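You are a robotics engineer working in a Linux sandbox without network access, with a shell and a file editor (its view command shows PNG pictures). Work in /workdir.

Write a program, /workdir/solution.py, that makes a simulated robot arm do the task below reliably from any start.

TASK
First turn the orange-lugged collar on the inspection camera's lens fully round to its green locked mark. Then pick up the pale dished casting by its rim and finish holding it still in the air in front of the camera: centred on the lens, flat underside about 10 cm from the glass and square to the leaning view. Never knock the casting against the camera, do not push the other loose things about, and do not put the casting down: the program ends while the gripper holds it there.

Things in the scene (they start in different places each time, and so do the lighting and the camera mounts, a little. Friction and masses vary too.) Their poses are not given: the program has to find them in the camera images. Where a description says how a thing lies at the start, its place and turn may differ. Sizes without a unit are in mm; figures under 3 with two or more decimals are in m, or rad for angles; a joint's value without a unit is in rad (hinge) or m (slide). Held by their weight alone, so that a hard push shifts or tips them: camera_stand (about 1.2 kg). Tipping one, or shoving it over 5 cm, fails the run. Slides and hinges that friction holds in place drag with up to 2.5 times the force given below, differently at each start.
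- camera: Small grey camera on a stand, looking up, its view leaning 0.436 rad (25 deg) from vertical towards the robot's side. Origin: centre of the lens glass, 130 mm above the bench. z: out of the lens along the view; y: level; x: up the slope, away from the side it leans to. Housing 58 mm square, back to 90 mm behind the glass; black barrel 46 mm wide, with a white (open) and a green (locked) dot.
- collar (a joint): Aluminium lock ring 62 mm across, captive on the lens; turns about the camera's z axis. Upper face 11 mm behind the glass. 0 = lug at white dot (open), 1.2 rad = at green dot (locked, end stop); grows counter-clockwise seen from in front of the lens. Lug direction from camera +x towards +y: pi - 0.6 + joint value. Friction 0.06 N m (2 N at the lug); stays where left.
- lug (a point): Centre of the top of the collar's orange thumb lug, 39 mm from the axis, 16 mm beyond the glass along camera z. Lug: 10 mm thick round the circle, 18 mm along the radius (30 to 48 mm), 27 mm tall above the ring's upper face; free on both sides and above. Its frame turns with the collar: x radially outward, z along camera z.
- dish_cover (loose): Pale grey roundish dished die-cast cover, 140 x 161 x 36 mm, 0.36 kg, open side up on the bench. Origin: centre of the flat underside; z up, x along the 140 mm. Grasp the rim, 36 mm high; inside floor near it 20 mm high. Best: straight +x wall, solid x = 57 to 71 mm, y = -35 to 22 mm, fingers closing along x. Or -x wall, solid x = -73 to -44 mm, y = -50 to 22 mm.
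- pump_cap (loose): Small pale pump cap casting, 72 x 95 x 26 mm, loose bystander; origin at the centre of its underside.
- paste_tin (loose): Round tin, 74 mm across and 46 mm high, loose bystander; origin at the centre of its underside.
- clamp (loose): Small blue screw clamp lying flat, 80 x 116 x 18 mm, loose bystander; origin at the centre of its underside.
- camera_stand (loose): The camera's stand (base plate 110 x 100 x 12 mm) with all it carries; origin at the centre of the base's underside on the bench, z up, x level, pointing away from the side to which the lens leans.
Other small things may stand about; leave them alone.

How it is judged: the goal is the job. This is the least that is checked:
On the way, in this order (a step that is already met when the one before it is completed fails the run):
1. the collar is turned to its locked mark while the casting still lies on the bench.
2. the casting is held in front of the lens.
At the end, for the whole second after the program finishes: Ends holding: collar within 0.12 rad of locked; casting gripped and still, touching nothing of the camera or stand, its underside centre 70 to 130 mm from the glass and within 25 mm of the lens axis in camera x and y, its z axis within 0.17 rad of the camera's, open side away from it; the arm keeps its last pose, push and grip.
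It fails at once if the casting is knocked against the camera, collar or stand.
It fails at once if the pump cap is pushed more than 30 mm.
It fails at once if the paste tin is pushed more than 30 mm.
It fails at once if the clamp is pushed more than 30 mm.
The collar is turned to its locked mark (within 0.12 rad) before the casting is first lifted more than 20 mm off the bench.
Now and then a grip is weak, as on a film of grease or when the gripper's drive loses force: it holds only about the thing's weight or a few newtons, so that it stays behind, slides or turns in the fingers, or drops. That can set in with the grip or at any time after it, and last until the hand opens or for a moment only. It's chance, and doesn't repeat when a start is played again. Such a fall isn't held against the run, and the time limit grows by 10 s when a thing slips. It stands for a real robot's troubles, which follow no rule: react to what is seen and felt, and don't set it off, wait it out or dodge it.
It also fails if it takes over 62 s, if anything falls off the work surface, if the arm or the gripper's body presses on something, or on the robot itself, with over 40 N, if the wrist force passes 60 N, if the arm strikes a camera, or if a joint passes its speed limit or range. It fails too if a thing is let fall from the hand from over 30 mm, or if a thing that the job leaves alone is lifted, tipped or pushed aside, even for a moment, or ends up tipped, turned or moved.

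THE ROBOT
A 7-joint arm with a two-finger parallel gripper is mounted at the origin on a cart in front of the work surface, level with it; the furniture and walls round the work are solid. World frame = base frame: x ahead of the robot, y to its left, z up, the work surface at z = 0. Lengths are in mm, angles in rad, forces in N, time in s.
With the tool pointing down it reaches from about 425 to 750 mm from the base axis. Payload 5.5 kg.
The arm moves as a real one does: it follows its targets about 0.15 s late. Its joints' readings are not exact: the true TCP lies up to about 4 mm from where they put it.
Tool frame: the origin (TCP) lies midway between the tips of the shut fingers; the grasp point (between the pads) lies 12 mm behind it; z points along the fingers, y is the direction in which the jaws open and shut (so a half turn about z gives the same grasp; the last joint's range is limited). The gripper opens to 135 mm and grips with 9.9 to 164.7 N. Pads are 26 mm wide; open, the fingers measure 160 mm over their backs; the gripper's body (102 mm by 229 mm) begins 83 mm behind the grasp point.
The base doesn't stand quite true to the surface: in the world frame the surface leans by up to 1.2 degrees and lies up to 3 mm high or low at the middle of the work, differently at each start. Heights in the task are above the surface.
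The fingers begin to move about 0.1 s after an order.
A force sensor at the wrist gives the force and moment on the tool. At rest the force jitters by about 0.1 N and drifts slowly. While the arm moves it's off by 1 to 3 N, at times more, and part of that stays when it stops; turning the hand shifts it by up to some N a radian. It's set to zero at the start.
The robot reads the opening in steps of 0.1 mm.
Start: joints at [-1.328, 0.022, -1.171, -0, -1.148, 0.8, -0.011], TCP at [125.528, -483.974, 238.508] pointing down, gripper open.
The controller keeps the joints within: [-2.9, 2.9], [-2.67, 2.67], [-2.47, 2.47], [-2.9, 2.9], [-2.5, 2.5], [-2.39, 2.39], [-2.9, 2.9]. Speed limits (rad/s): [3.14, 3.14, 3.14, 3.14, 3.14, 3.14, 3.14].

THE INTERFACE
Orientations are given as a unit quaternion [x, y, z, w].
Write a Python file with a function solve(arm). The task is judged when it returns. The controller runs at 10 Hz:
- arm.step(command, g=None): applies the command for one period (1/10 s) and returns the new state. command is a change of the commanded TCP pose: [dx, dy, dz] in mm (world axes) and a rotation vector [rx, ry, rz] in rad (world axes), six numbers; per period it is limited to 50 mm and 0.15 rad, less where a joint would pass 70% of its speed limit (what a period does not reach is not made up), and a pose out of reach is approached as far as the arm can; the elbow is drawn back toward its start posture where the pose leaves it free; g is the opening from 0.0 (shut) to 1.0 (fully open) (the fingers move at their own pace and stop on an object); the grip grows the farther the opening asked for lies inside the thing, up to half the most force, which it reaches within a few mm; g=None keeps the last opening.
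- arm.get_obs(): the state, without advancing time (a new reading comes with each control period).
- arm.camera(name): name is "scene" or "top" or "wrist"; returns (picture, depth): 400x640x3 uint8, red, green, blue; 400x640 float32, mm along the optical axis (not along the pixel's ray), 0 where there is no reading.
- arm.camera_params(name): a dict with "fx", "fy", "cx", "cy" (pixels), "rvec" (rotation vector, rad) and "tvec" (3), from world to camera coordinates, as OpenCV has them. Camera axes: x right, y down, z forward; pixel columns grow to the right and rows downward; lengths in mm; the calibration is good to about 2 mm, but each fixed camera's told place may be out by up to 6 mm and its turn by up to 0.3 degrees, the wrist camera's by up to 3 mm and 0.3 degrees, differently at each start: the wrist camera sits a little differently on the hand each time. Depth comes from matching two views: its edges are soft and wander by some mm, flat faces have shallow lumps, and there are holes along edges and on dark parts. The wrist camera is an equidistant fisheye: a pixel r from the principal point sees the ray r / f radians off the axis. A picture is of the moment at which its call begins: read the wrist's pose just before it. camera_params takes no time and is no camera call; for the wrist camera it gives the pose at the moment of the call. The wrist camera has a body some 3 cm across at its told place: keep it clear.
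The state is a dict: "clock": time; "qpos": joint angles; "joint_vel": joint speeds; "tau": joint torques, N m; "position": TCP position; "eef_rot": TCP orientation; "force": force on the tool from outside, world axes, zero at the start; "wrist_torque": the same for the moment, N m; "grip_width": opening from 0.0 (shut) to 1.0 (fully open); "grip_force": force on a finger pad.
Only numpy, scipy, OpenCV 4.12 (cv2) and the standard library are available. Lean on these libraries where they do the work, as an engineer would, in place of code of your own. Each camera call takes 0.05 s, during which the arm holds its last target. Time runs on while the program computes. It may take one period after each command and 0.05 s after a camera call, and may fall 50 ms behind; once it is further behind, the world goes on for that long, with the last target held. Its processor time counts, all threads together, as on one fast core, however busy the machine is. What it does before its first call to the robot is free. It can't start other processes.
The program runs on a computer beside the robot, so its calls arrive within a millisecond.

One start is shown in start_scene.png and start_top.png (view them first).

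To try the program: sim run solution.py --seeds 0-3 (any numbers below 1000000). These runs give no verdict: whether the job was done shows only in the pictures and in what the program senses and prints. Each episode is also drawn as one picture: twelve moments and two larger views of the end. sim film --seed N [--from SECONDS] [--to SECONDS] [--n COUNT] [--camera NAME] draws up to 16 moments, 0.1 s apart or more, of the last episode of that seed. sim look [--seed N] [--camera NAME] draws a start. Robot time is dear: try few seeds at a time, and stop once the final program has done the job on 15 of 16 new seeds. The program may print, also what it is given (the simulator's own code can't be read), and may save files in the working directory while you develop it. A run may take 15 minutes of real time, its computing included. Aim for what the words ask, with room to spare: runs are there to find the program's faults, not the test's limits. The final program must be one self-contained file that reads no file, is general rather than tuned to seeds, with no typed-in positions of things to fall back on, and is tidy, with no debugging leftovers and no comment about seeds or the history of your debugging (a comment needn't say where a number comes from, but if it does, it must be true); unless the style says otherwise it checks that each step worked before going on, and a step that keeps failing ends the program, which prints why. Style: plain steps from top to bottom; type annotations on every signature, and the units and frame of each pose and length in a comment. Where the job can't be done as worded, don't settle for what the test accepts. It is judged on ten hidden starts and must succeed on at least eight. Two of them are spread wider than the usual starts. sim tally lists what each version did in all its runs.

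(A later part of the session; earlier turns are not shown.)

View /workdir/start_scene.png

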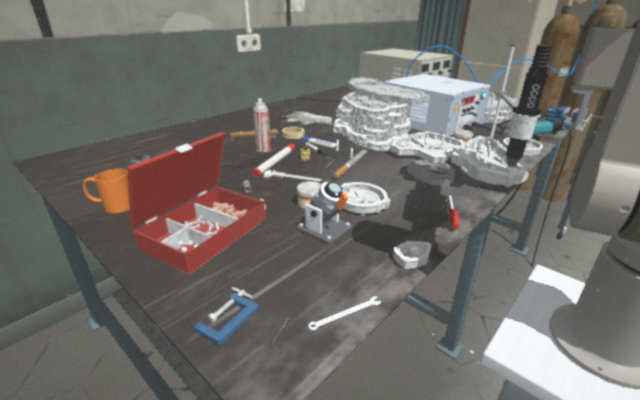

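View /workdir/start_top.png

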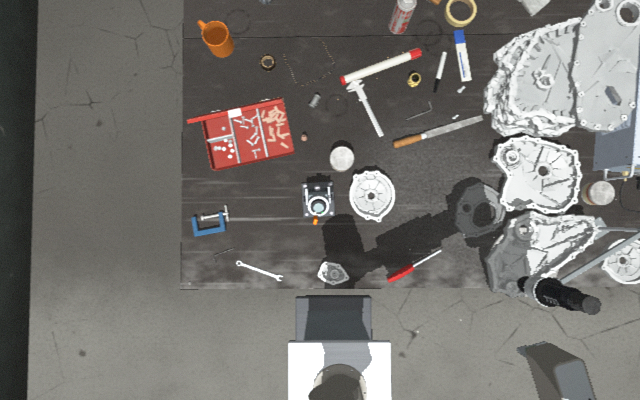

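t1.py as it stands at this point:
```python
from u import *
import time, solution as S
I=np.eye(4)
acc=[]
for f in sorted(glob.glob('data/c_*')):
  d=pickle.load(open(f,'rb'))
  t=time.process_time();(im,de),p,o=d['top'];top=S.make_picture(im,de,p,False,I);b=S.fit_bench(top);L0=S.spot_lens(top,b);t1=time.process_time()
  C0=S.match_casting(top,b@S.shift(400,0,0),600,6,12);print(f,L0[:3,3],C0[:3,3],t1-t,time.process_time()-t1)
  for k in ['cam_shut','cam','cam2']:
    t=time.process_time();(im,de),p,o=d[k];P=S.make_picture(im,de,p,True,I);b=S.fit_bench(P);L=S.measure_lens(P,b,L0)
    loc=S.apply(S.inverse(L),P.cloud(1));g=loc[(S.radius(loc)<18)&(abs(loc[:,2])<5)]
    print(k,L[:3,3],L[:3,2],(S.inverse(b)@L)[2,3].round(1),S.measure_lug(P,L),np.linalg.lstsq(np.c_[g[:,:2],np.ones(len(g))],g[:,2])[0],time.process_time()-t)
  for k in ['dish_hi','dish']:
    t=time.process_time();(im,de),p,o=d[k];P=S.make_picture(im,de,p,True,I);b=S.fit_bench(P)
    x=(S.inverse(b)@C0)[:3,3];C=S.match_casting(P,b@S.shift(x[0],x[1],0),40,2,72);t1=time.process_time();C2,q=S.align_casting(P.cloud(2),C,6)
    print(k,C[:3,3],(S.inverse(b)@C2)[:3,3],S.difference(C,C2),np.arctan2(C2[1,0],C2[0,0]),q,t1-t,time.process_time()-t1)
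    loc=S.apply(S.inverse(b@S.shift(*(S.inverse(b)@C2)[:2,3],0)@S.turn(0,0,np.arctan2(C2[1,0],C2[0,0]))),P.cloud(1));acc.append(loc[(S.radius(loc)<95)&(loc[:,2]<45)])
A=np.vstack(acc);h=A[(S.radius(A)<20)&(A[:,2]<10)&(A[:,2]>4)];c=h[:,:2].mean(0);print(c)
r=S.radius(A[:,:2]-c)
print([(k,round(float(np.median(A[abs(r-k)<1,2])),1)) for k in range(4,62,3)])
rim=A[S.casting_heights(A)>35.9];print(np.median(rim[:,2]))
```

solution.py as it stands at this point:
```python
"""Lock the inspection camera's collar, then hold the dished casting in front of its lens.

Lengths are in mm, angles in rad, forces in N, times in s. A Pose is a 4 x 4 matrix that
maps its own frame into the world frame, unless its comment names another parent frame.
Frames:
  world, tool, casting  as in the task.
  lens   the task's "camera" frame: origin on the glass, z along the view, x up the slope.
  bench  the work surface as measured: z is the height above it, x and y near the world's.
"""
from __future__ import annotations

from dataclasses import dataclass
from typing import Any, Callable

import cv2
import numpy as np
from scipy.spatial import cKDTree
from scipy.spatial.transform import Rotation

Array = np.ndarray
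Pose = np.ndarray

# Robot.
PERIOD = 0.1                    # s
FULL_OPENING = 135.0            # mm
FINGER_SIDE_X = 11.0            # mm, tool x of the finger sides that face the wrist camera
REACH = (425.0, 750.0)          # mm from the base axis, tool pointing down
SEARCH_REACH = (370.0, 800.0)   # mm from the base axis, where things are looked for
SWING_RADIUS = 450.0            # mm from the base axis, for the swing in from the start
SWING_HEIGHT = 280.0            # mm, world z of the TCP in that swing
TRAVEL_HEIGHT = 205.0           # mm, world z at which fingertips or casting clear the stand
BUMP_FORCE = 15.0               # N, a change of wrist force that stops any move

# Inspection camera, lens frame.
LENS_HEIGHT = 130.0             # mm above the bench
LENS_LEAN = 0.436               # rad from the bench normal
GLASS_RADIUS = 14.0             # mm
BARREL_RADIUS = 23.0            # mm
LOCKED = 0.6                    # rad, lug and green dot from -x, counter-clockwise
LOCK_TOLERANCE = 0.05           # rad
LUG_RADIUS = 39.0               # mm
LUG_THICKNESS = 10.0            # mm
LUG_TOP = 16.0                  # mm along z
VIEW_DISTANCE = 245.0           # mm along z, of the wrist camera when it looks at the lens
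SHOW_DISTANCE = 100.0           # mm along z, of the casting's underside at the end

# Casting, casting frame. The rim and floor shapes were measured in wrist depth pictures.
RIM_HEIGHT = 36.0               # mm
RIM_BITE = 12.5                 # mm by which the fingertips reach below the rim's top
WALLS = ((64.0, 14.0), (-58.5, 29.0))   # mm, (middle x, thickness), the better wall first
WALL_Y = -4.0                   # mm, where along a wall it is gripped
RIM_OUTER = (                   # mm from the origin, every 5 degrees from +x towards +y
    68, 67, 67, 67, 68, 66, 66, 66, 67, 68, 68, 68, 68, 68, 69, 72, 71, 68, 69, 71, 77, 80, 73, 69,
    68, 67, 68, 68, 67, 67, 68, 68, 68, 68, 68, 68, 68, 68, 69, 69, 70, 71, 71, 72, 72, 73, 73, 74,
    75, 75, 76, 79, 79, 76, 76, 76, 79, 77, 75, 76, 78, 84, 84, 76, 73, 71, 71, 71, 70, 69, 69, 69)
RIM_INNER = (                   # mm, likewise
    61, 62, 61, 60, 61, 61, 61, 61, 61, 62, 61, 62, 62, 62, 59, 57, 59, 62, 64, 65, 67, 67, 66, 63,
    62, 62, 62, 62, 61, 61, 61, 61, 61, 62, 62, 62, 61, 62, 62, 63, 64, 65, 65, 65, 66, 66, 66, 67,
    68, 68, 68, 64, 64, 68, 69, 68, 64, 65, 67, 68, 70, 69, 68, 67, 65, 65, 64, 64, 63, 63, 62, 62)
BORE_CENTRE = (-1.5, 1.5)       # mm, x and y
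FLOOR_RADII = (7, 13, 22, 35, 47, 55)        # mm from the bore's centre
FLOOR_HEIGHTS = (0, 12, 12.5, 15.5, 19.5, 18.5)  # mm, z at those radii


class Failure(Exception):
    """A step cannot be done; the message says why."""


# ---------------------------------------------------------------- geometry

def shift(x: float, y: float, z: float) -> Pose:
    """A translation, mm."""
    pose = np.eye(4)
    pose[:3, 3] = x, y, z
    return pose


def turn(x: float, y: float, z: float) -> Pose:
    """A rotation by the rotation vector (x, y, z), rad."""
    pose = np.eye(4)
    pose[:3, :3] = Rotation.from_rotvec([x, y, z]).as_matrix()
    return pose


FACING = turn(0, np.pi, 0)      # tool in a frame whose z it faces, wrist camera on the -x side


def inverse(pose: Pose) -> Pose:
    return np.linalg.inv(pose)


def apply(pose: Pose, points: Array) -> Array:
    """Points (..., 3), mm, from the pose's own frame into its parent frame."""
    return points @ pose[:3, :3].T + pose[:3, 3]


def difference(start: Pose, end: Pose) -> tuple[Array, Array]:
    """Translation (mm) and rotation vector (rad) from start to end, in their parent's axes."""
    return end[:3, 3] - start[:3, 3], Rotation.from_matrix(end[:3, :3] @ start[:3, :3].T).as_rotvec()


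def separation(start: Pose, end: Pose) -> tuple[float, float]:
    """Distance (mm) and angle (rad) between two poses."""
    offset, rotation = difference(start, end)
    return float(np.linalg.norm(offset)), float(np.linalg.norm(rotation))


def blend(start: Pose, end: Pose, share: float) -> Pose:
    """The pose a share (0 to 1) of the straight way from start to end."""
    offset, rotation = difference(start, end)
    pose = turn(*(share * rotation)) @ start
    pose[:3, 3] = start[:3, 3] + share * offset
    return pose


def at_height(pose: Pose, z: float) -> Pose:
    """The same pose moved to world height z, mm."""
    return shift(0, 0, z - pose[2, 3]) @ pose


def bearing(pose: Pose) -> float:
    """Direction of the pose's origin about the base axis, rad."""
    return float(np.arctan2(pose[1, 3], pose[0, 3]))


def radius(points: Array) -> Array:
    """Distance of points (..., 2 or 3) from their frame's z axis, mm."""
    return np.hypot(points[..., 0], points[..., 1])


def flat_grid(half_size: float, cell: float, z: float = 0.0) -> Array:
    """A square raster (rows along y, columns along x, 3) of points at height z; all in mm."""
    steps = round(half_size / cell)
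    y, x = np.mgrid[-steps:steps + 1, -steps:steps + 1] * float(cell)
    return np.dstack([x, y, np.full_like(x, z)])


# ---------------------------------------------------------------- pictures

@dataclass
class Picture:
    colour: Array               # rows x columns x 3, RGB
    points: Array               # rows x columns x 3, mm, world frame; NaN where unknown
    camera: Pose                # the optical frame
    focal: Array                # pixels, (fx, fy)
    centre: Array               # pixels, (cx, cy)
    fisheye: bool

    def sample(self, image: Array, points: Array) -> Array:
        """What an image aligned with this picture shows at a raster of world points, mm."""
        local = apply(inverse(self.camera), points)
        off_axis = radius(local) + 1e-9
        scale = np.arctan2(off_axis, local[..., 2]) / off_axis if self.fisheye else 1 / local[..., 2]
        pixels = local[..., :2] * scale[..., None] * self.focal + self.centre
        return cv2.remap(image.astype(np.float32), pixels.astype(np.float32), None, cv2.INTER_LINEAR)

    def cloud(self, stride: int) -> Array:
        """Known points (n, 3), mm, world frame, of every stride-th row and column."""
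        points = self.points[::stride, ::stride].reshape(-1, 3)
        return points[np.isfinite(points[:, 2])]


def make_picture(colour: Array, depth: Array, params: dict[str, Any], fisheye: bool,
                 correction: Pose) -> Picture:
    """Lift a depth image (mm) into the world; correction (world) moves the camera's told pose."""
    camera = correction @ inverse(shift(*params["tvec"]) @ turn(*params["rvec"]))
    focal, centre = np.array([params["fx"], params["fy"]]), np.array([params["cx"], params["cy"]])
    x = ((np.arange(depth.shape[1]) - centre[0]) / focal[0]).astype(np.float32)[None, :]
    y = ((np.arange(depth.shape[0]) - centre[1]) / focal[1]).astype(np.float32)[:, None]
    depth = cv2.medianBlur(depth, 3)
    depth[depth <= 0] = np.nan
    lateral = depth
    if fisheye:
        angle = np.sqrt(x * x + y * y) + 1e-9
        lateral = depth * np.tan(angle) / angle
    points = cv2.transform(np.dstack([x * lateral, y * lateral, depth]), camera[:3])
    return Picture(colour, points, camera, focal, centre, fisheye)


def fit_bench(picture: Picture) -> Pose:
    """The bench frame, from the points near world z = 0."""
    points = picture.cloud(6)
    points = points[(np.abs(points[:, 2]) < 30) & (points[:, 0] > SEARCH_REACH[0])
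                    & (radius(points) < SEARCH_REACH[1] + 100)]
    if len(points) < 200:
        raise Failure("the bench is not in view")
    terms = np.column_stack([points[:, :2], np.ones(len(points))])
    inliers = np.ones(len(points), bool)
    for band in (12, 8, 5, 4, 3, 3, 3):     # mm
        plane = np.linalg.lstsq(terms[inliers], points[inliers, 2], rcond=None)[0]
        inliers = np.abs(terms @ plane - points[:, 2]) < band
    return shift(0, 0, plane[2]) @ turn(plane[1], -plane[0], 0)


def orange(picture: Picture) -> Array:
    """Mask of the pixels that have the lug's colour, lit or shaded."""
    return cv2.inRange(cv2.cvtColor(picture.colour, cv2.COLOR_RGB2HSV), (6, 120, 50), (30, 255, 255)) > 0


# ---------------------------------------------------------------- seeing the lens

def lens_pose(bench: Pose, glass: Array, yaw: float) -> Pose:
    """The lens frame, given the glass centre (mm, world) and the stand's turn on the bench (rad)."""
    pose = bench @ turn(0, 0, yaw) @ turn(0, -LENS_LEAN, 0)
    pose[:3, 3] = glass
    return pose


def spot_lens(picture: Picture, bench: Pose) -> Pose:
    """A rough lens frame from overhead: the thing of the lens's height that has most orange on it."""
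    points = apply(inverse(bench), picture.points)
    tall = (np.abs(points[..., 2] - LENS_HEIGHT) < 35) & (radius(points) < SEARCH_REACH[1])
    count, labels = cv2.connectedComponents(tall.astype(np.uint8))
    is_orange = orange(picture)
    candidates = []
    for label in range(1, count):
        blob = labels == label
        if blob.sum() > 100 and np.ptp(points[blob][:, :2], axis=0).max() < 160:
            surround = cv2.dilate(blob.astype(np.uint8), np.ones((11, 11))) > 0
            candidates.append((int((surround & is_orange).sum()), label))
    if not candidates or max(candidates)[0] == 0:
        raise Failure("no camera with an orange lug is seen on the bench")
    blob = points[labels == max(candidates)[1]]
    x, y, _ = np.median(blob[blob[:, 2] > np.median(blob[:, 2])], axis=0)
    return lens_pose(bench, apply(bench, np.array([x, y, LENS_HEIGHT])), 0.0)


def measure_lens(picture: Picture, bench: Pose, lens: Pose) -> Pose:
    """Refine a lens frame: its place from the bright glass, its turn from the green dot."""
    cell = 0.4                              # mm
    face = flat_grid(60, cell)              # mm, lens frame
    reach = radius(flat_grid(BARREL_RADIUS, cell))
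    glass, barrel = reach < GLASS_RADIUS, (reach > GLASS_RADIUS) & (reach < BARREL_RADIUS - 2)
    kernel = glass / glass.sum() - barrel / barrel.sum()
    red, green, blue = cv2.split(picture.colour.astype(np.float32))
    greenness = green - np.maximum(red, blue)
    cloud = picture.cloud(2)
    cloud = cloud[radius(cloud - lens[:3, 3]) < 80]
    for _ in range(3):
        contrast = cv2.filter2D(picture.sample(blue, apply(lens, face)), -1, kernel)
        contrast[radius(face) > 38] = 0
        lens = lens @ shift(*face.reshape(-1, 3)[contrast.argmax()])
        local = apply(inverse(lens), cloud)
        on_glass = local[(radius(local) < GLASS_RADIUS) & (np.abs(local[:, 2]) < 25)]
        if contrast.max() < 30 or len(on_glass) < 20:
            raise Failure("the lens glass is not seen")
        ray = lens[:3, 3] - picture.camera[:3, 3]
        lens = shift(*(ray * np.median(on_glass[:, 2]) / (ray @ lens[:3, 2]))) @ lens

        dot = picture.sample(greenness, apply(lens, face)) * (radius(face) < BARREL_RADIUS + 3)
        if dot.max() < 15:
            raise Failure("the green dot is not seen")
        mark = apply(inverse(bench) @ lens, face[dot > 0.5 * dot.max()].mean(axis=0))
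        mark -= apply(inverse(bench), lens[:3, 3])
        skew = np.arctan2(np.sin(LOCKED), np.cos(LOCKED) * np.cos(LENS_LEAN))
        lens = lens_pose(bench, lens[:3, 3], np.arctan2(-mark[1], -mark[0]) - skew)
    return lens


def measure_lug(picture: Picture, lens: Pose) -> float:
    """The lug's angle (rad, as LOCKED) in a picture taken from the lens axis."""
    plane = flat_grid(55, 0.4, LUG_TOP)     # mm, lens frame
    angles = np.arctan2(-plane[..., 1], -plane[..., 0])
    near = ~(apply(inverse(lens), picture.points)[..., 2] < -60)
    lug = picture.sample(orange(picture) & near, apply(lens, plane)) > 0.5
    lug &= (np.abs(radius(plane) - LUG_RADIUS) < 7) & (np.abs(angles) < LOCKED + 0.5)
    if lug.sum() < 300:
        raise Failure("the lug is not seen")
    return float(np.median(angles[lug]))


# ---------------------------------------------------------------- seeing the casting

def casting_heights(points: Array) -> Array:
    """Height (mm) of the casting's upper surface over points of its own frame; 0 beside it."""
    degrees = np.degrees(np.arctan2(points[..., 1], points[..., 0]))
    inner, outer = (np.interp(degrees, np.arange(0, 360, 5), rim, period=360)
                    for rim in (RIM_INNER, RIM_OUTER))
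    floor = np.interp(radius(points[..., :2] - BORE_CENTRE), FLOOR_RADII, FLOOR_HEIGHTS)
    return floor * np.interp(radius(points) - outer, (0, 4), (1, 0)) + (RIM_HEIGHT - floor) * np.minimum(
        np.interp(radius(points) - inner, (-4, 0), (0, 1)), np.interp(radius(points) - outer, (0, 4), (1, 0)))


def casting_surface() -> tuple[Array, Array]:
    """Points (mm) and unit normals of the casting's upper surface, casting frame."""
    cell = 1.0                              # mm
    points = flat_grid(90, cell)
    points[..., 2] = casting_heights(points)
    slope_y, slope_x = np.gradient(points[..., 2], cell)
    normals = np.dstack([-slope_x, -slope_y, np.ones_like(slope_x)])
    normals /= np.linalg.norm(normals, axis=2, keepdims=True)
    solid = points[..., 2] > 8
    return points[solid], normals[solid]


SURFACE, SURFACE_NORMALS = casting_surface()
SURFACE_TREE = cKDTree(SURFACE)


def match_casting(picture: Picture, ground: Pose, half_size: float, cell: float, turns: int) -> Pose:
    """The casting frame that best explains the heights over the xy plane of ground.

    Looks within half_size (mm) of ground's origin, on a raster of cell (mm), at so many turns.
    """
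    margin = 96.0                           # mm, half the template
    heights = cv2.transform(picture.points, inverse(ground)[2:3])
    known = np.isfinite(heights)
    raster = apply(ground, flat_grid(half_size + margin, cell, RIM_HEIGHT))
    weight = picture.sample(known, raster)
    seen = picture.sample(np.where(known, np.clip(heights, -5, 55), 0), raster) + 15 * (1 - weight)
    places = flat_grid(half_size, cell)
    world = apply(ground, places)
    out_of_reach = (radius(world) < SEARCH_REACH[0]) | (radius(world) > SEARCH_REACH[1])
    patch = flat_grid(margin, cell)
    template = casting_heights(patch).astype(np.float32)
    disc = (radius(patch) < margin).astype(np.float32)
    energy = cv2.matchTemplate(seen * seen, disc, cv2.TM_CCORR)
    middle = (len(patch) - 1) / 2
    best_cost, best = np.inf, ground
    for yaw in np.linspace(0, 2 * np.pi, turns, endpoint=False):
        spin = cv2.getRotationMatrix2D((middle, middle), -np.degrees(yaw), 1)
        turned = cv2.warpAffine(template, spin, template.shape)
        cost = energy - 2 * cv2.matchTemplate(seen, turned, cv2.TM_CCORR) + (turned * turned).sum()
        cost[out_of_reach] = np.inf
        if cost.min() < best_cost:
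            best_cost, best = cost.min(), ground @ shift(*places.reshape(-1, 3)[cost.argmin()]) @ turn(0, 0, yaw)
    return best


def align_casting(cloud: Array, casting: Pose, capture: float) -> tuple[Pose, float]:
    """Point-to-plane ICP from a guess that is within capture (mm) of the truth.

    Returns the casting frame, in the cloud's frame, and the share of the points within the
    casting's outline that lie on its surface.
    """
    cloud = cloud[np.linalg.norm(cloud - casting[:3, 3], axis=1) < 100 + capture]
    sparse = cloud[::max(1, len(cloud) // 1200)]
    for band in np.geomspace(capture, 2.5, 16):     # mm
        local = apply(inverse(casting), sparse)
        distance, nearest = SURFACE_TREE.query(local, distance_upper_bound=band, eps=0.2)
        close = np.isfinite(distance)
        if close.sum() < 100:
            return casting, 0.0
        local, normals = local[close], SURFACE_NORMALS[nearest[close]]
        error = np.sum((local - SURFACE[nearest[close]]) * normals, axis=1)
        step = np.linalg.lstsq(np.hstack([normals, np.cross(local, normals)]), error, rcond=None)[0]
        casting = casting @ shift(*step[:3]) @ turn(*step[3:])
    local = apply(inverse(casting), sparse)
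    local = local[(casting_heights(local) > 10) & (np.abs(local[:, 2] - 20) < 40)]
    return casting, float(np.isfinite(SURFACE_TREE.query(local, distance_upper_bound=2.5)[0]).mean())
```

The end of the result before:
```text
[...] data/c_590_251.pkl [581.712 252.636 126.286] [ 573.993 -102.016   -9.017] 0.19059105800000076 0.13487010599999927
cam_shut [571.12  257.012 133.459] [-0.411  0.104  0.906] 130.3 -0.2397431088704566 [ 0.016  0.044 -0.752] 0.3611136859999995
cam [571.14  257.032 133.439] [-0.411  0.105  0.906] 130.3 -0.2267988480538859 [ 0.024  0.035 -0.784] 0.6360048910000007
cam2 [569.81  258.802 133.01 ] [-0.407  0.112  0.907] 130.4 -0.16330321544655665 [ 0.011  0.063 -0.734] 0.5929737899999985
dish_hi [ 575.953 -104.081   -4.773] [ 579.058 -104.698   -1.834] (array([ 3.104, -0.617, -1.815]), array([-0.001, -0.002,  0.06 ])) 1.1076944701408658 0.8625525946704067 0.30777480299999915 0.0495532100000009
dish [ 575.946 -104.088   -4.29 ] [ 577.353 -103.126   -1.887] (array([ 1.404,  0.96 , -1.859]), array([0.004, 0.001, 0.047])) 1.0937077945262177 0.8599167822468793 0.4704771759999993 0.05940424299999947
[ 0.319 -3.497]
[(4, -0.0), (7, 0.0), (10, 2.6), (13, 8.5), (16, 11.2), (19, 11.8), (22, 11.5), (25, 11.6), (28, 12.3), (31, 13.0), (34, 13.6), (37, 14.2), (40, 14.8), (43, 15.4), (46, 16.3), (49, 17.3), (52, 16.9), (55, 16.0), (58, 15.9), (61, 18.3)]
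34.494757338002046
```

```bash
cd /workdir; python - <<'E'
s=open('solution.py').read()
s=s.replace("cell: float, turns: int) -> Pose:","cell: float, turns: int,\n                  lowest: float) -> Pose:")
s=s.replace("at so many turns.\n","at so many turns.\n    Heights below lowest (mm) all count as the same.\n")
s=s.replace("""    seen = picture.sample(np.where(known, np.clip(heights, -5, 55), 0), raster) + 15 * (1 - weight)
""","""    seen = picture.sample(np.where(known, np.clip(heights, lowest, RIM_HEIGHT + 10) - lowest, 0), raster)
""").replace("    weight = picture.sample(known, raster)\n","")
s=s.replace("template = casting_heights(patch).astype(np.float32)","template = np.maximum(casting_heights(patch) - lowest, 0).astype(np.float32)")
s=s.replace("        if cost.min() < best_cost:","        LOG.append(cost.min())\n        if cost.min() < best_cost:").replace("SURFACE_TREE = ","LOG=[]\nSURFACE_TREE = ")
s=s.replace("(7, 13, 22, 35, 47, 55) ","(8, 15, 25, 49, 55) ").replace("(0, 12, 12.5, 15.5, 19.5, 18.5)","(0, 12, 12.5, 18.5, 17)").replace("(-1.5, 1.5)","(0.0, -2.0)")
open('solution.py','w').write(s)
s=open('t1.py').read()
s=s.replace("600,6,12)","600,6,12,0)").replace("40,2,72);","40,2,72,22);c=np.array(S.LOG[-72:]);c=np.roll(c,-c.argmin());print(c[0],c[5:-5].min(),np.median(c));")
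s=s.replace("for k in ['cam_shut','cam','cam2']","for k in ['cam']")
open('t1.py','w').write(s)
E
OPENBLAS_NUM_THREADS=1 python t1.py
```

```text
data/c_568_-109.pkl [ 565.097 -114.284  119.995] [555.942 168.01   -9.192] 0.058192633999999965 0.031332140000000064
cam [ 563.374 -132.362  134.362] [-0.397 -0.121  0.91 ] 129.7 -0.4588736957796151 [ 0.013 -0.011 -0.609] 0.25440346
23721.188 51507.39 88496.22
dish_hi [568.047 156.011   1.741] [569.021 157.331  -1.138] (array([ 0.937,  1.319, -1.147]), array([ 0.001, -0.001, -0.009])) -2.801347921642592 0.9061624649859944 0.14724429700000008 0.06640740500000009
90074.66 94526.42 146168.9
dish [564.044 164.011   1.851] [566.694 163.925  -1.031] (array([ 2.616, -0.087, -1.056]), array([-0.   ,  0.001, -0.066])) 0.2826740603215243 0.8569424964936886 0.168054959 0.051082032000000055
data/c_572_-215.pkl [ 569.823 -216.804  126.985] [531.873 245.994  -3.399] 0.03920827800000004 0.028512895999999843
cam [ 558.066 -220.783  128.386] [-0.446 -0.028  0.895] 129.9 -0.14936918530508259 [ 0.025 -0.009 -0.746] 0.21062399499999995
20856.844 54943.797 88800.96
dish_hi [535.807 247.98   -0.883] [538.544 247.373  -1.187] (array([ 2.555, -0.646, -1.122]), array([-0.003,  0.001, -0.013])) 1.2964862462541944 0.9080779944289693 0.16898304399999997 0.06867973500000013
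12113.734 57783.67 90476.28
dish [535.808 247.98   -0.912] [538.221 247.671  -1.065] (array([ 2.229, -0.349, -1.008]), array([-0.001,  0.003, -0.041])) 1.2679406886721345 0.9042995839112344 0.1288782340000001 0.0370844159999999
data/c_590_251.pkl [581.712 252.636 126.286] [ 573.993 -102.016   -9.017] 0.042962156000000196 0.035862427999999724
cam [571.14  257.032 133.439] [-0.411  0.105  0.906] 130.3 -0.2267988480538859 [ 0.024  0.035 -0.784] 0.22886265400000028
19247.031 56200.094 89878.65
dish_hi [ 575.953 -104.081   -4.773] [ 577.825 -103.381   -1.056] (array([ 1.864,  0.687, -1.029]), array([-0.001, -0.001, -0.014])) 1.0329495549851684 0.8958630527817404 0.13047365600000038 0.06157418399999992
19758.234 67046.5 99031.69
dish [ 575.946 -104.088   -4.29 ] [ 577.071 -103.475   -1.022] (array([ 1.115,  0.597, -1.002]), array([ 0.001, -0.   ,  0.039])) 1.0858146524141037 0.8854748603351955 0.12510232299999968 0.04178731400000002
[ 0.322 -4.171]
[(4, -0.1), (7, 0.0), (10, 2.3), (13, 8.4), (16, 11.3), (19, 11.8), (22, 11.5), (25, 11.6), (28, 12.3), (31, 13.0), (34, 13.6), (37, 14.2), (40, 14.7), (43, 15.4), (46, 16.3), (49, 17.3), (52, 17.0), (55, 16.0), (58, 15.9), (61, 17.6)]
34.49980462864529
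```

```bash
cd /workdir; python - <<'E'
s=open('solution.py').read()
s=s.replace("        LOG.append(cost.min())\n","").replace("LOG=[]\n","")
a=s.index("RIM_HEIGHT = 36.0");b=s.index("WALLS = ")
s=s[:a]+"""RIM_HEIGHT = 35.0               # mm, as it shows in depth pictures
GRIP_HEIGHT = 23.5              # mm, z of the fingertips, just clear of the inside floor
"""+s[b:]
a=s.index("BORE_CENTRE =");b=s.index("class Failure")
s=s[:a]+"""BORE_CENTRE = (0.0, -3.0)       # mm, x and y
FLOOR_RADII = (8, 15, 25, 49, 55)           # mm from the bore's centre
FLOOR_HEIGHTS = (0, 11.3, 11.6, 17.3, 16)   # mm, z at those radii


"""+s[b:]
a=s.index("    return floor * np.interp");b=s.index("def casting_surface")
s=s[:a]+"""    on_rim = np.interp(radius(points) - inner, (-4, 0), (0, 1))
    inside = np.interp(radius(points) - outer, (0, 4), (1, 0))
    return (floor + (RIM_HEIGHT - floor) * on_rim) * inside


"""+s[b:]
s+='''

# ---------------------------------------------------------------- the robot

class Robot:
    """The arm, with its commanded pose, guarded smooth moves and corrected wrist pictures."""

    def __init__(self, arm: Any) -> None:
        self.arm = arm
        self.state = arm.get_obs()
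        self.target = self.pose             # commanded TCP pose
        self.mount_error = np.zeros(3)      # mm, tool frame, by which the wrist camera sees things off

    @property
    def pose(self) -> Pose:
        """The measured TCP pose."""
        return shift(*self.state["position"]) @ turn(*Rotation.from_quat(self.state["eef_rot"]).as_rotvec())

    @property
    def opening(self) -> float:
        """The gap between the pads, mm."""
        return self.state["grip_width"] * FULL_OPENING

    def step(self, target: Pose, opening: float | None = None) -> None:
        """Command a TCP pose, and an opening (mm) if given, for one period."""
        command = np.concatenate(difference(self.target, target))
        self.state = self.arm.step(command, None if opening is None else opening / FULL_OPENING)
        self.target = target

    def wait(self, seconds: float) -> None:
        for _ in range(round(seconds / PERIOD)):
            self.step(self.target)

    def set_opening(self, opening: float) -> None:
        """Order an opening (mm) and wait until the fingers have stopped."""
        self.step(self.target, opening)
        self.wait(0.2)
        for _ in range(15):
            before = self.opening
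            self.wait(PERIOD)
            if abs(self.opening - before) < 0.25:
                break

    def follow(self, path: Callable[[float], Pose], seconds: float, opening: float | None = None,
               max_force: float = BUMP_FORCE, carry_on: Callable[[], bool] = lambda: True) -> bool:
        """Run along path(0 to 1), starting and ending gently.

        Stops and returns False if the wrist force changes by max_force (N) or carry_on() fails.
        """
        force = self.state["force"]
        steps = max(3, int(np.ceil(seconds / PERIOD)))
        for index in range(1, steps + 1):
            self.step(path(0.5 - 0.5 * np.cos(np.pi * index / steps)), opening)
            if np.linalg.norm(self.state["force"] - force) > max_force:
                self.step(self.pose)
                return False
            if not carry_on():
                return False
        return True

    def move(self, goal: Pose, speed: float = 250.0, opening: float | None = None,
             max_force: float = BUMP_FORCE, carry_on: Callable[[], bool] = lambda: True) -> bool:
        """Follow the straight path to a TCP pose at a mean speed (mm/s); turns at up to 0.8 rad/s."""
        start = self.target
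        distance, angle = separation(start, goal)
        seconds = max(distance / speed, angle / 0.8) + 0.2
        return self.follow(lambda share: blend(start, goal, share), seconds, opening, max_force, carry_on)

    def settle(self) -> None:
        """Let the arm come to rest on its target, making up any part of a move that was cut short."""
        goal = self.target
        for _ in range(3):
            self.wait(0.4)
            distance, angle = separation(self.pose, goal)
            if distance < 4 and angle < 0.02:
                return
            self.wait(0.3)
            self.target = self.pose
            self.move(goal, speed=100)
        raise Failure(f"the arm does not reach {goal[:3, 3].round()}")

    def travel(self, goal: Pose, speed: float = 250.0, opening: float | None = None) -> None:
        """A move through free space."""
        if not self.move(goal, speed, opening):
            raise Failure(f"the hand met something on its way to {goal[:3, 3].round()}")

    def look_from_top(self) -> Picture:
        return make_picture(*self.arm.camera("top"), self.arm.camera_params("top"), False, np.eye(4))

    def raw_wrist_picture(self) -> tuple[Picture, Pose]:
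        """A wrist picture with the hand still in it, and the TCP pose at that moment."""
        self.state = self.arm.get_obs()
        params = self.arm.camera_params("wrist")
        colour, depth = self.arm.camera("wrist")
        tool = self.pose
        return make_picture(colour, depth, params, True, shift(*(tool[:3, :3] @ -self.mount_error))), tool

    def look(self) -> Picture:
        """A wrist picture, without the points that belong to the hand."""
        picture, tool = self.raw_wrist_picture()
        x, y, z = cv2.split(cv2.transform(picture.points, inverse(tool)[:3]))
        fingers = (np.abs(x) < 17) & (np.abs(np.abs(y) - self.opening / 2 - 7) < 11) & (z < 3)
        body = (np.abs(x) < 60) & (np.abs(y) < 125) & (z < -65)
        picture.points[cv2.dilate((fingers | body).astype(np.uint8), np.ones((11, 11))) > 0] = np.nan
        return picture

    def calibrate_wrist_camera(self) -> None:
        """Find the camera's sideways mount error from where it sees the open fingers."""
        picture, tool = self.raw_wrist_picture()
        x, y, z = apply(inverse(tool), picture.cloud(1)).T
        on_pad = (z > -35) & (z < -8)
        faces = [y[on_pad & (np.abs(x) < 7) & (np.abs(side * y - self.opening / 2) < 7)] for side in (-1, 1)]
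        sides = x[on_pad & (np.abs(x - FINGER_SIDE_X) < 8) & (np.abs(np.abs(y) - self.opening / 2 - 7) < 3)]
        if min(len(sides), *map(len, faces)) < 30:
            raise Failure("the wrist camera does not see the fingers")
        self.mount_error = np.array([np.median(sides) - FINGER_SIDE_X, np.mean([*map(np.median, faces)]), 0])

    def wrist_camera_place(self) -> Array:
        """Where the wrist camera sits, mm, tool frame."""
        params = self.arm.camera_params("wrist")
        self.state = self.arm.get_obs()
        return (inverse(self.pose) @ inverse(shift(*params["tvec"]) @ turn(*params["rvec"])))[:3, 3]


def report(robot: Robot, message: str) -> None:
    print(f"{robot.state['clock']:5.1f} s  {message}")


# ---------------------------------------------------------------- steps: the collar

def swing_in(robot: Robot, lens: Pose) -> None:
    """Swing about the base to the lens's bearing, drawn in clear of the tall things on the bench."""
    start = robot.target
    sweep = bearing(lens) - bearing(start)
    inward = (SWING_RADIUS / radius(start[:3, 3]) - 1) * start[:2, 3]
    drawn_in = at_height(shift(*inward, 0) @ start, SWING_HEIGHT)
    if not robot.follow(lambda share: turn(0, 0, share * sweep) @ blend(start, drawn_in, min(1.0, 2.5 * share)),
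                        abs(sweep) / 0.6 + 0.5):
        raise Failure("the hand met something as it swung in")


def inspect_lens(robot: Robot, lens: Pose) -> tuple[Pose, float]:
    """Look straight down the lens axis; returns the lens frame and the lug's angle (rad)."""
    for _ in range(4):
        robot.travel(lens @ shift(0, 0, VIEW_DISTANCE) @ FACING @ shift(*-robot.wrist_camera_place()))
        robot.settle()
        picture = robot.look()
        lens = measure_lens(picture, fit_bench(picture), lens)
        if radius(apply(inverse(lens), picture.camera[:3, 3])) < 10:
            return lens, measure_lug(picture, lens)
    raise Failure("the lens axis cannot be found")


def turn_collar(robot: Robot, lens: Pose, lug: float) -> None:
    """Take the lug (at angle lug, rad) loosely between the pads and lead it round to its stop."""
    play = 1.5                              # mm, so that the pads guide the lug without binding
    end = LOCKED + (play / 2 + 1.5) / LUG_RADIUS    # rad, a little past the stop

    def astride(angle: float, z: float) -> Pose:
        """The TCP pose over the lug at an angle (rad), fingertips at lens z (mm)."""
        return lens @ turn(0, 0, angle) @ shift(-LUG_RADIUS - 2, 0, z) @ FACING

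    robot.travel(astride(lug, LUG_TOP + 22), opening=LUG_THICKNESS + 18)
    robot.settle()
    if robot.move(astride(lug, 3), speed=50, max_force=6):
        robot.set_opening(LUG_THICKNESS + play)
        robot.follow(lambda share: astride(lug + share * (end - lug), 3), (end - lug) / 0.5 + 0.5, max_force=10)
        robot.wait(0.3)
        robot.set_opening(LUG_THICKNESS + 10)
    robot.travel(robot.target @ shift(0, 0, -35), speed=120)


def lock_collar(robot: Robot, lens: Pose) -> Pose:
    """Turn the collar until its lug is seen at the green dot; returns the lens frame as last seen."""
    lens, lug = inspect_lens(robot, lens)
    for _ in range(3):
        if LOCKED - lug < LOCK_TOLERANCE:
            break
        report(robot, f"turning the collar by {LOCKED - lug:.2f} rad")
        turn_collar(robot, lens, lug)
        lens, lug = inspect_lens(robot, lens)
    if LOCKED - lug >= LOCK_TOLERANCE:
        raise Failure(f"the collar stays {LOCKED - lug:.2f} rad short of its locked mark")
    report(robot, f"collar locked, lug {lug - LOCKED:+.3f} rad from the green dot")
    return lens


# ---------------------------------------------------------------- steps: the casting

GOOD_FIT = 0.7                  # share of the points seen that must lie on the casting's surface


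def spot_casting(picture: Picture) -> Pose:
    """A rough casting frame, searched for over all the bench within reach."""
    return match_casting(picture, fit_bench(picture) @ shift(SEARCH_REACH[0], 0, 0), 600, 6, 12, 0)


def look_down_on(robot: Robot, place: Pose, height: float) -> Picture:
    """A wrist picture from above the place's origin, with the TCP at a world height (mm)."""
    robot.travel(at_height(robot.target, max(robot.target[2, 3], TRAVEL_HEIGHT)), opening=50)
    reach = np.clip(radius(place[:3, 3]) + 20, REACH[0] + 25, REACH[1] - 50)
    robot.travel(turn(0, 0, bearing(place)) @ shift(reach, 0, height) @ FACING)
    robot.settle()
    return robot.look()


def locate_casting(robot: Robot, casting: Pose) -> tuple[Pose, Array]:
    """Measure the casting where it lies, near a guess or else wherever the wrist camera spots it.

    Returns its frame and the points (mm, world) seen in that picture.
    """
    for _ in range(3):
        picture = look_down_on(robot, casting, TRAVEL_HEIGHT)
        bench = fit_bench(picture)
        ground = bench @ shift(*apply(inverse(bench), casting[:3, 3])[:2], 0)
        cloud = picture.cloud(2)
        casting, fit = align_casting(cloud, match_casting(picture, ground, 40, 2, 72, 22), 8)
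        if fit > GOOD_FIT:
            return casting, cloud
        casting = spot_casting(look_down_on(robot, casting, TRAVEL_HEIGHT + 150))
    raise Failure("the casting is not found lying open side up")


def clearance(grasp: Pose, opening: float, obstacles: Array) -> float:
    """The least sideways gap (mm) to obstacle points (world) of the hand coming down to a TCP pose."""
    x, y, z = apply(inverse(grasp), obstacles).T
    gaps = [100.0]
    # Half sizes in tool x and y, and tool z of the lower face with a margin, mm: fingers, body.
    for half_x, half_y, bottom in ((13, opening / 2 + 13, 4), (51, 115, -95 + 15)):
        gap = np.maximum(np.abs(x) - half_x, np.abs(y) - half_y)[z < bottom]
        if len(gap) > 5:
            gaps.append(float(np.partition(gap, 5)[5]))
    return min(gaps)


def away_from(casting: Pose, points: Array, margin: float) -> Array:
    """The points (mm, world) that lie more than a margin (mm) outside the casting."""
    distance = SURFACE_TREE.query(apply(inverse(casting), points), distance_upper_bound=margin)[0]
    return points[np.isinf(distance)]


def choose_grasp(casting: Pose, obstacles: Array) -> tuple[Pose, float]:
    """The TCP pose on the better wall that has room for the hand, and that wall's thickness (mm)."""
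    options = []
    for middle, thickness in WALLS:
        poses = [casting @ shift(middle, WALL_Y, GRIP_HEIGHT) @ turn(0, 0, yaw) @ FACING
                 for yaw in (-np.pi / 2, np.pi / 2)]
        grasp = min(poses, key=lambda pose: pose[:2, 0] @ pose[:2, 3])  # wrist camera towards the base
        room = clearance(grasp, thickness + 18, obstacles)
        reach = radius(grasp[:3, 3])
        overreach = max(0.0, REACH[0] - reach, reach - REACH[1])
        options.append((room > 0, min(room, 12.0) - 0.2 * overreach, grasp, thickness))
    has_room, _, grasp, thickness = max(options, key=lambda option: option[:2])
    if not has_room:
        raise Failure("there is no room for the hand at either wall of the casting")
    return grasp, thickness


def grip_rim(robot: Robot, grasp: Pose, thickness: float) -> bool:
    """Come down astride the wall and close; True if a wall of that thickness (mm) is firmly held."""
    robot.travel(at_height(grasp, TRAVEL_HEIGHT), opening=thickness + 18)
    robot.travel(grasp @ shift(0, 0, -30), speed=180)
    robot.settle()
    if not robot.move(grasp, speed=40, max_force=8) and separation(robot.pose, grasp)[0] > 5:
        return False
    robot.set_opening(0)
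    report(robot, f"closed to {robot.opening:.1f} mm with {robot.state['grip_force']:.0f} N")
    return abs(robot.opening - thickness) < 8 and robot.state["grip_force"] > FIRM_GRIP


FIRM_GRIP = 40.0                # N on a pad


def see_in_hand(robot: Robot, held: Pose) -> Pose | None:
    """The casting's pose in the tool frame, given the last one; None if it is not firmly held."""
    picture = robot.look()
    held, fit = align_casting(apply(inverse(robot.pose), picture.cloud(2)), held, 20)
    tilt = np.arccos(-held[2, 2])
    bite = RIM_HEIGHT - inverse(held)[2, 3]     # mm of wall between the pads
    report(robot, f"in hand: fit {fit:.2f}, tilt {tilt:.3f} rad, bite {bite:.1f} mm, {held[:3,3].round(1)}")
    firm = fit > GOOD_FIT and tilt < 0.3 and bite > 6 and robot.state["grip_force"] > FIRM_GRIP
    return held if firm else None


def show_casting(robot: Robot, lens: Pose, held: Pose) -> bool:
    """Lift the gripped casting (held: its pose in the tool frame) and hold it before the lens.

    Returns False as soon as the grip is seen or felt to fail.
    """
    width = robot.opening

    def gripping() -> bool:
        return abs(robot.opening - width) < 3 and robot.state["grip_force"] > FIRM_GRIP

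    # Lift it a little, then clear of the stand, and see each time that it has come along.
    for height, speed in ((robot.target[2, 3] + 25, 60), (TRAVEL_HEIGHT + GRIP_HEIGHT + 10, 160)):
        if not robot.move(at_height(robot.target, height), speed, carry_on=gripping):
            return False
        robot.wait(0.2)
        seen = see_in_hand(robot, held)
        if seen is None:
            return False
        held = seen

    # Carry it to the lens, turned about the axis so that the wrist camera is on the low side.
    heading = inverse(held)[:3, 0]
    goal = lens @ shift(0, 0, SHOW_DISTANCE) @ turn(0, 0, np.pi - np.arctan2(heading[1], heading[0]))
    for _ in range(4):
        start, to_tool = robot.target @ held, inverse(held)
        distance, angle = separation(start, goal)
        if not robot.follow(lambda share: blend(start, goal, share) @ to_tool,
                            max(distance / 160, angle / 0.7) + 0.3, carry_on=gripping):
            return False
        robot.settle()
        seen = see_in_hand(robot, held)
        if seen is None:
            return False
        moved, turned = separation(held, seen)
        held = seen
        if moved < 3 and turned < 0.04:
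            offset = inverse(lens) @ robot.pose @ held
            report(robot, f"holding the casting at {offset[:3, 3].round(1)} mm in the lens frame, "
                          f"{np.arccos(offset[2, 2]):.3f} rad from square")
            return True
    return False


def let_go(robot: Robot, grasp: Pose, thickness: float) -> None:
    """Open the hand after a failed grip; if it still has the casting, lower that to the bench first."""
    robot.wait(0.4)
    if robot.opening > 3:
        if separation(at_height(robot.target, 0), at_height(grasp, 0))[0] > 10:
            clear = TRAVEL_HEIGHT + 80      # mm, with room for a casting that hangs down
            robot.travel(at_height(robot.target, clear), speed=120)
            robot.travel(at_height(grasp, clear), speed=180)
        if robot.move(at_height(grasp, min(robot.target[2, 3], grasp[2, 3] + 70)), speed=150, max_force=10):
            robot.move(grasp, speed=50, max_force=10)
    robot.set_opening(thickness + 18)


# ---------------------------------------------------------------- the task

def do_task(robot: Robot) -> None:
    # 1. Find the camera and the casting from overhead, while the arm is out of the way.
    overhead = robot.look_from_top()
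    lens = spot_lens(overhead, fit_bench(overhead))
    casting = spot_casting(overhead)
    surroundings = away_from(casting, overhead.cloud(1), 22)

    # 2. Bring the hand over the bench and check the wrist camera against the fingers.
    robot.calibrate_wrist_camera()
    swing_in(robot, lens)

    # 3. Lock the collar.
    lens = lock_collar(robot, lens)

    # 4. Pick the casting up and show it to the lens; start again if the grip fails.
    for _ in range(4):
        casting, cloud = locate_casting(robot, casting)
        grasp, thickness = choose_grasp(casting, np.vstack([surroundings, away_from(casting, cloud, 12)]))
        if grip_rim(robot, grasp, thickness) and show_casting(robot, lens, inverse(grasp) @ casting):
            return
        report(robot, "the grip failed")
        let_go(robot, grasp, thickness)
    raise Failure("the grip on the casting keeps failing")


def solve(arm: Any) -> None:
    robot = Robot(arm)
    try:
        do_task(robot)
    except Failure as failure:
        report(robot, f"stopped: {failure}")
'''
open('solution.py','w').write(s)
E
cat > wrap.txt <<'E'

import pickle as _pk
_solve=solve
class _Rec:
    def __init__(s,a): s.a=a;s.log=[];s.shots=[]
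    def get_obs(s): return s.a.get_obs()
    def camera_params(s,n): return s.a.camera_params(n)
    def camera(s,n):
        o=s.a.get_obs();p=s.a.camera_params(n);r=s.a.camera(n);s.shots.append((n,r,p,o));return r
    def step(s,c,g=None):
        o=s.a.step(c,g);s.log.append((o,c,g));return o
_ml=measure_lens
def measure_lens(*a):
    L=_ml(*a);print('      lens',L[:3,3].round(1),L[:3,2].round(3));return L
_cal=Robot.calibrate_wrist_camera
def _c(s): _cal(s);print('      mount',s.mount_error.round(2))
Robot.calibrate_wrist_camera=_c
_cl=clearance
def clearance(g,*a):
    r=_cl(g,*a);print('      room',round(r,1),g[:3,3].round(),round(radius(g[:3,3])));return r
def solve(arm):
    r=_Rec(arm)
    try:
        _solve(r)
        for i in range(5): r.step(np.zeros(6))
        r.camera('scene');r.camera('wrist')
    finally:
        k=abs(int(r.shots[0][2]['tvec'][0]*1000));print('      file',k)
        _pk.dump((r.log,r.shots),open(f'data/r{k}.pkl','wb'))
E
cat > dev.sh <<'E'
cat solution.py ${2:-/dev/null} wrap.txt > dev.py; sim run dev.py --seeds $1
E
OPENBLAS_NUM_THREADS=1 python t1.py 2>&1 | tail -3; sh dev.sh 1-2
```

```text
    x=(S.inverse(b)@C0)[:3,3];C=S.match_casting(P,b@S.shift(x[0],x[1],0),40,2,72,22);c=np.array(S.LOG[-72:]);c=np.roll(c,-c.argmin());print(c[0],c[5:-5].min(),np.median(c));t1=time.process_time();C2,q=S.align_casting(P.cloud(2),C,6)
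                                                                                                ^^^^^
AttributeError: module 'solution' has no attribute 'LOG'
seed 1: ran (30.4 s)
  peaks (forces smoothed over 0.04 s; joint_speed as a share of its limit): {'wrist_N': 9.14, 'joint_speed': 0.44}
  printed:
          mount [-0.72 -2.72  0.  ]
          lens [ 563.1 -128.2  133.5] [-0.398 -0.116  0.91 ]
          lens [ 562.7 -128.3  133.5] [-0.395 -0.125  0.91 ]
      5.0 s  turning the collar by 1.06 rad
          lens [ 563.  -132.   133.4] [-0.382 -0.159  0.91 ]
          lens [ 563.  -132.   133.3] [-0.382 -0.159  0.911]
     14.2 s  turning the collar by 0.14 rad
          lens [ 563.9 -136.7  133.3] [-0.367 -0.191  0.91 ]
          lens [ 563.9 -136.7  133.3] [-0.367 -0.191  0.911]
     21.4 s  turning the collar by 0.14 rad
          lens [ 566.5 -140.8  133.1] [-0.352 -0.218  0.91 ]
          lens [ 566.5 -140.8  133.1] [-0.351 -0.219  0.911]
     28.4 s  stopped: the collar stays 0.14 rad short of its locked mark
          file 82317
seed 2: ran (35.05 s)
  peaks (forces smoothed over 0.04 s; joint_speed as a share of its limit): {'wrist_N': 5.09, 'joint_speed': 0.37}
  printed:
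          mount [-1.56  0.06  0.  ]
          lens [569.9 258.4 132.4] [-0.416  0.094  0.905]
          lens [570.3 257.9 132.3] [-0.413  0.105  0.905]
      6.2 s  turning the collar by 0.96 rad
          lens [570.7 254.8 132.1] [-0.421  0.076  0.904]
          lens [570.7 254.8 132.1] [-0.42   0.077  0.904]
     14.9 s  turning the collar by 0.10 rad
          lens [570.9 253.9 132.2] [-0.422  0.07   0.904]
     21.3 s  collar locked, lug -0.001 rad from the green dot
          room 79.0 [611. -50.  20.] 613
          room 96.7 [ 550. -157.   18.] 572
     27.4 s  closed to 13.7 mm with 82 N
     28.3 s  in hand: fit 0.91, tilt 0.010 rad, bite 11.4 mm, [  7.7 -66.3  23.9]
     30.1 s  in hand: fit 0.91, tilt 0.012 rad, bite 11.4 mm, [  8.1 -65.9  23.9]
     33.1 s  in hand: fit 0.91, tilt 0.011 rad, bite 11.3 mm, [  8.4 -65.9  23.8]
     33.1 s  holding the casting at [-1.000e-01 -7.000e-01  1.004e+02] mm in the lens frame, 0.004 rad from square
          file 94778
seed 1 drawn, picture: /workdir/pics/film_7_1.png
seed 2 drawn, picture: /workdir/pics/film_7_2.png
2 run
```

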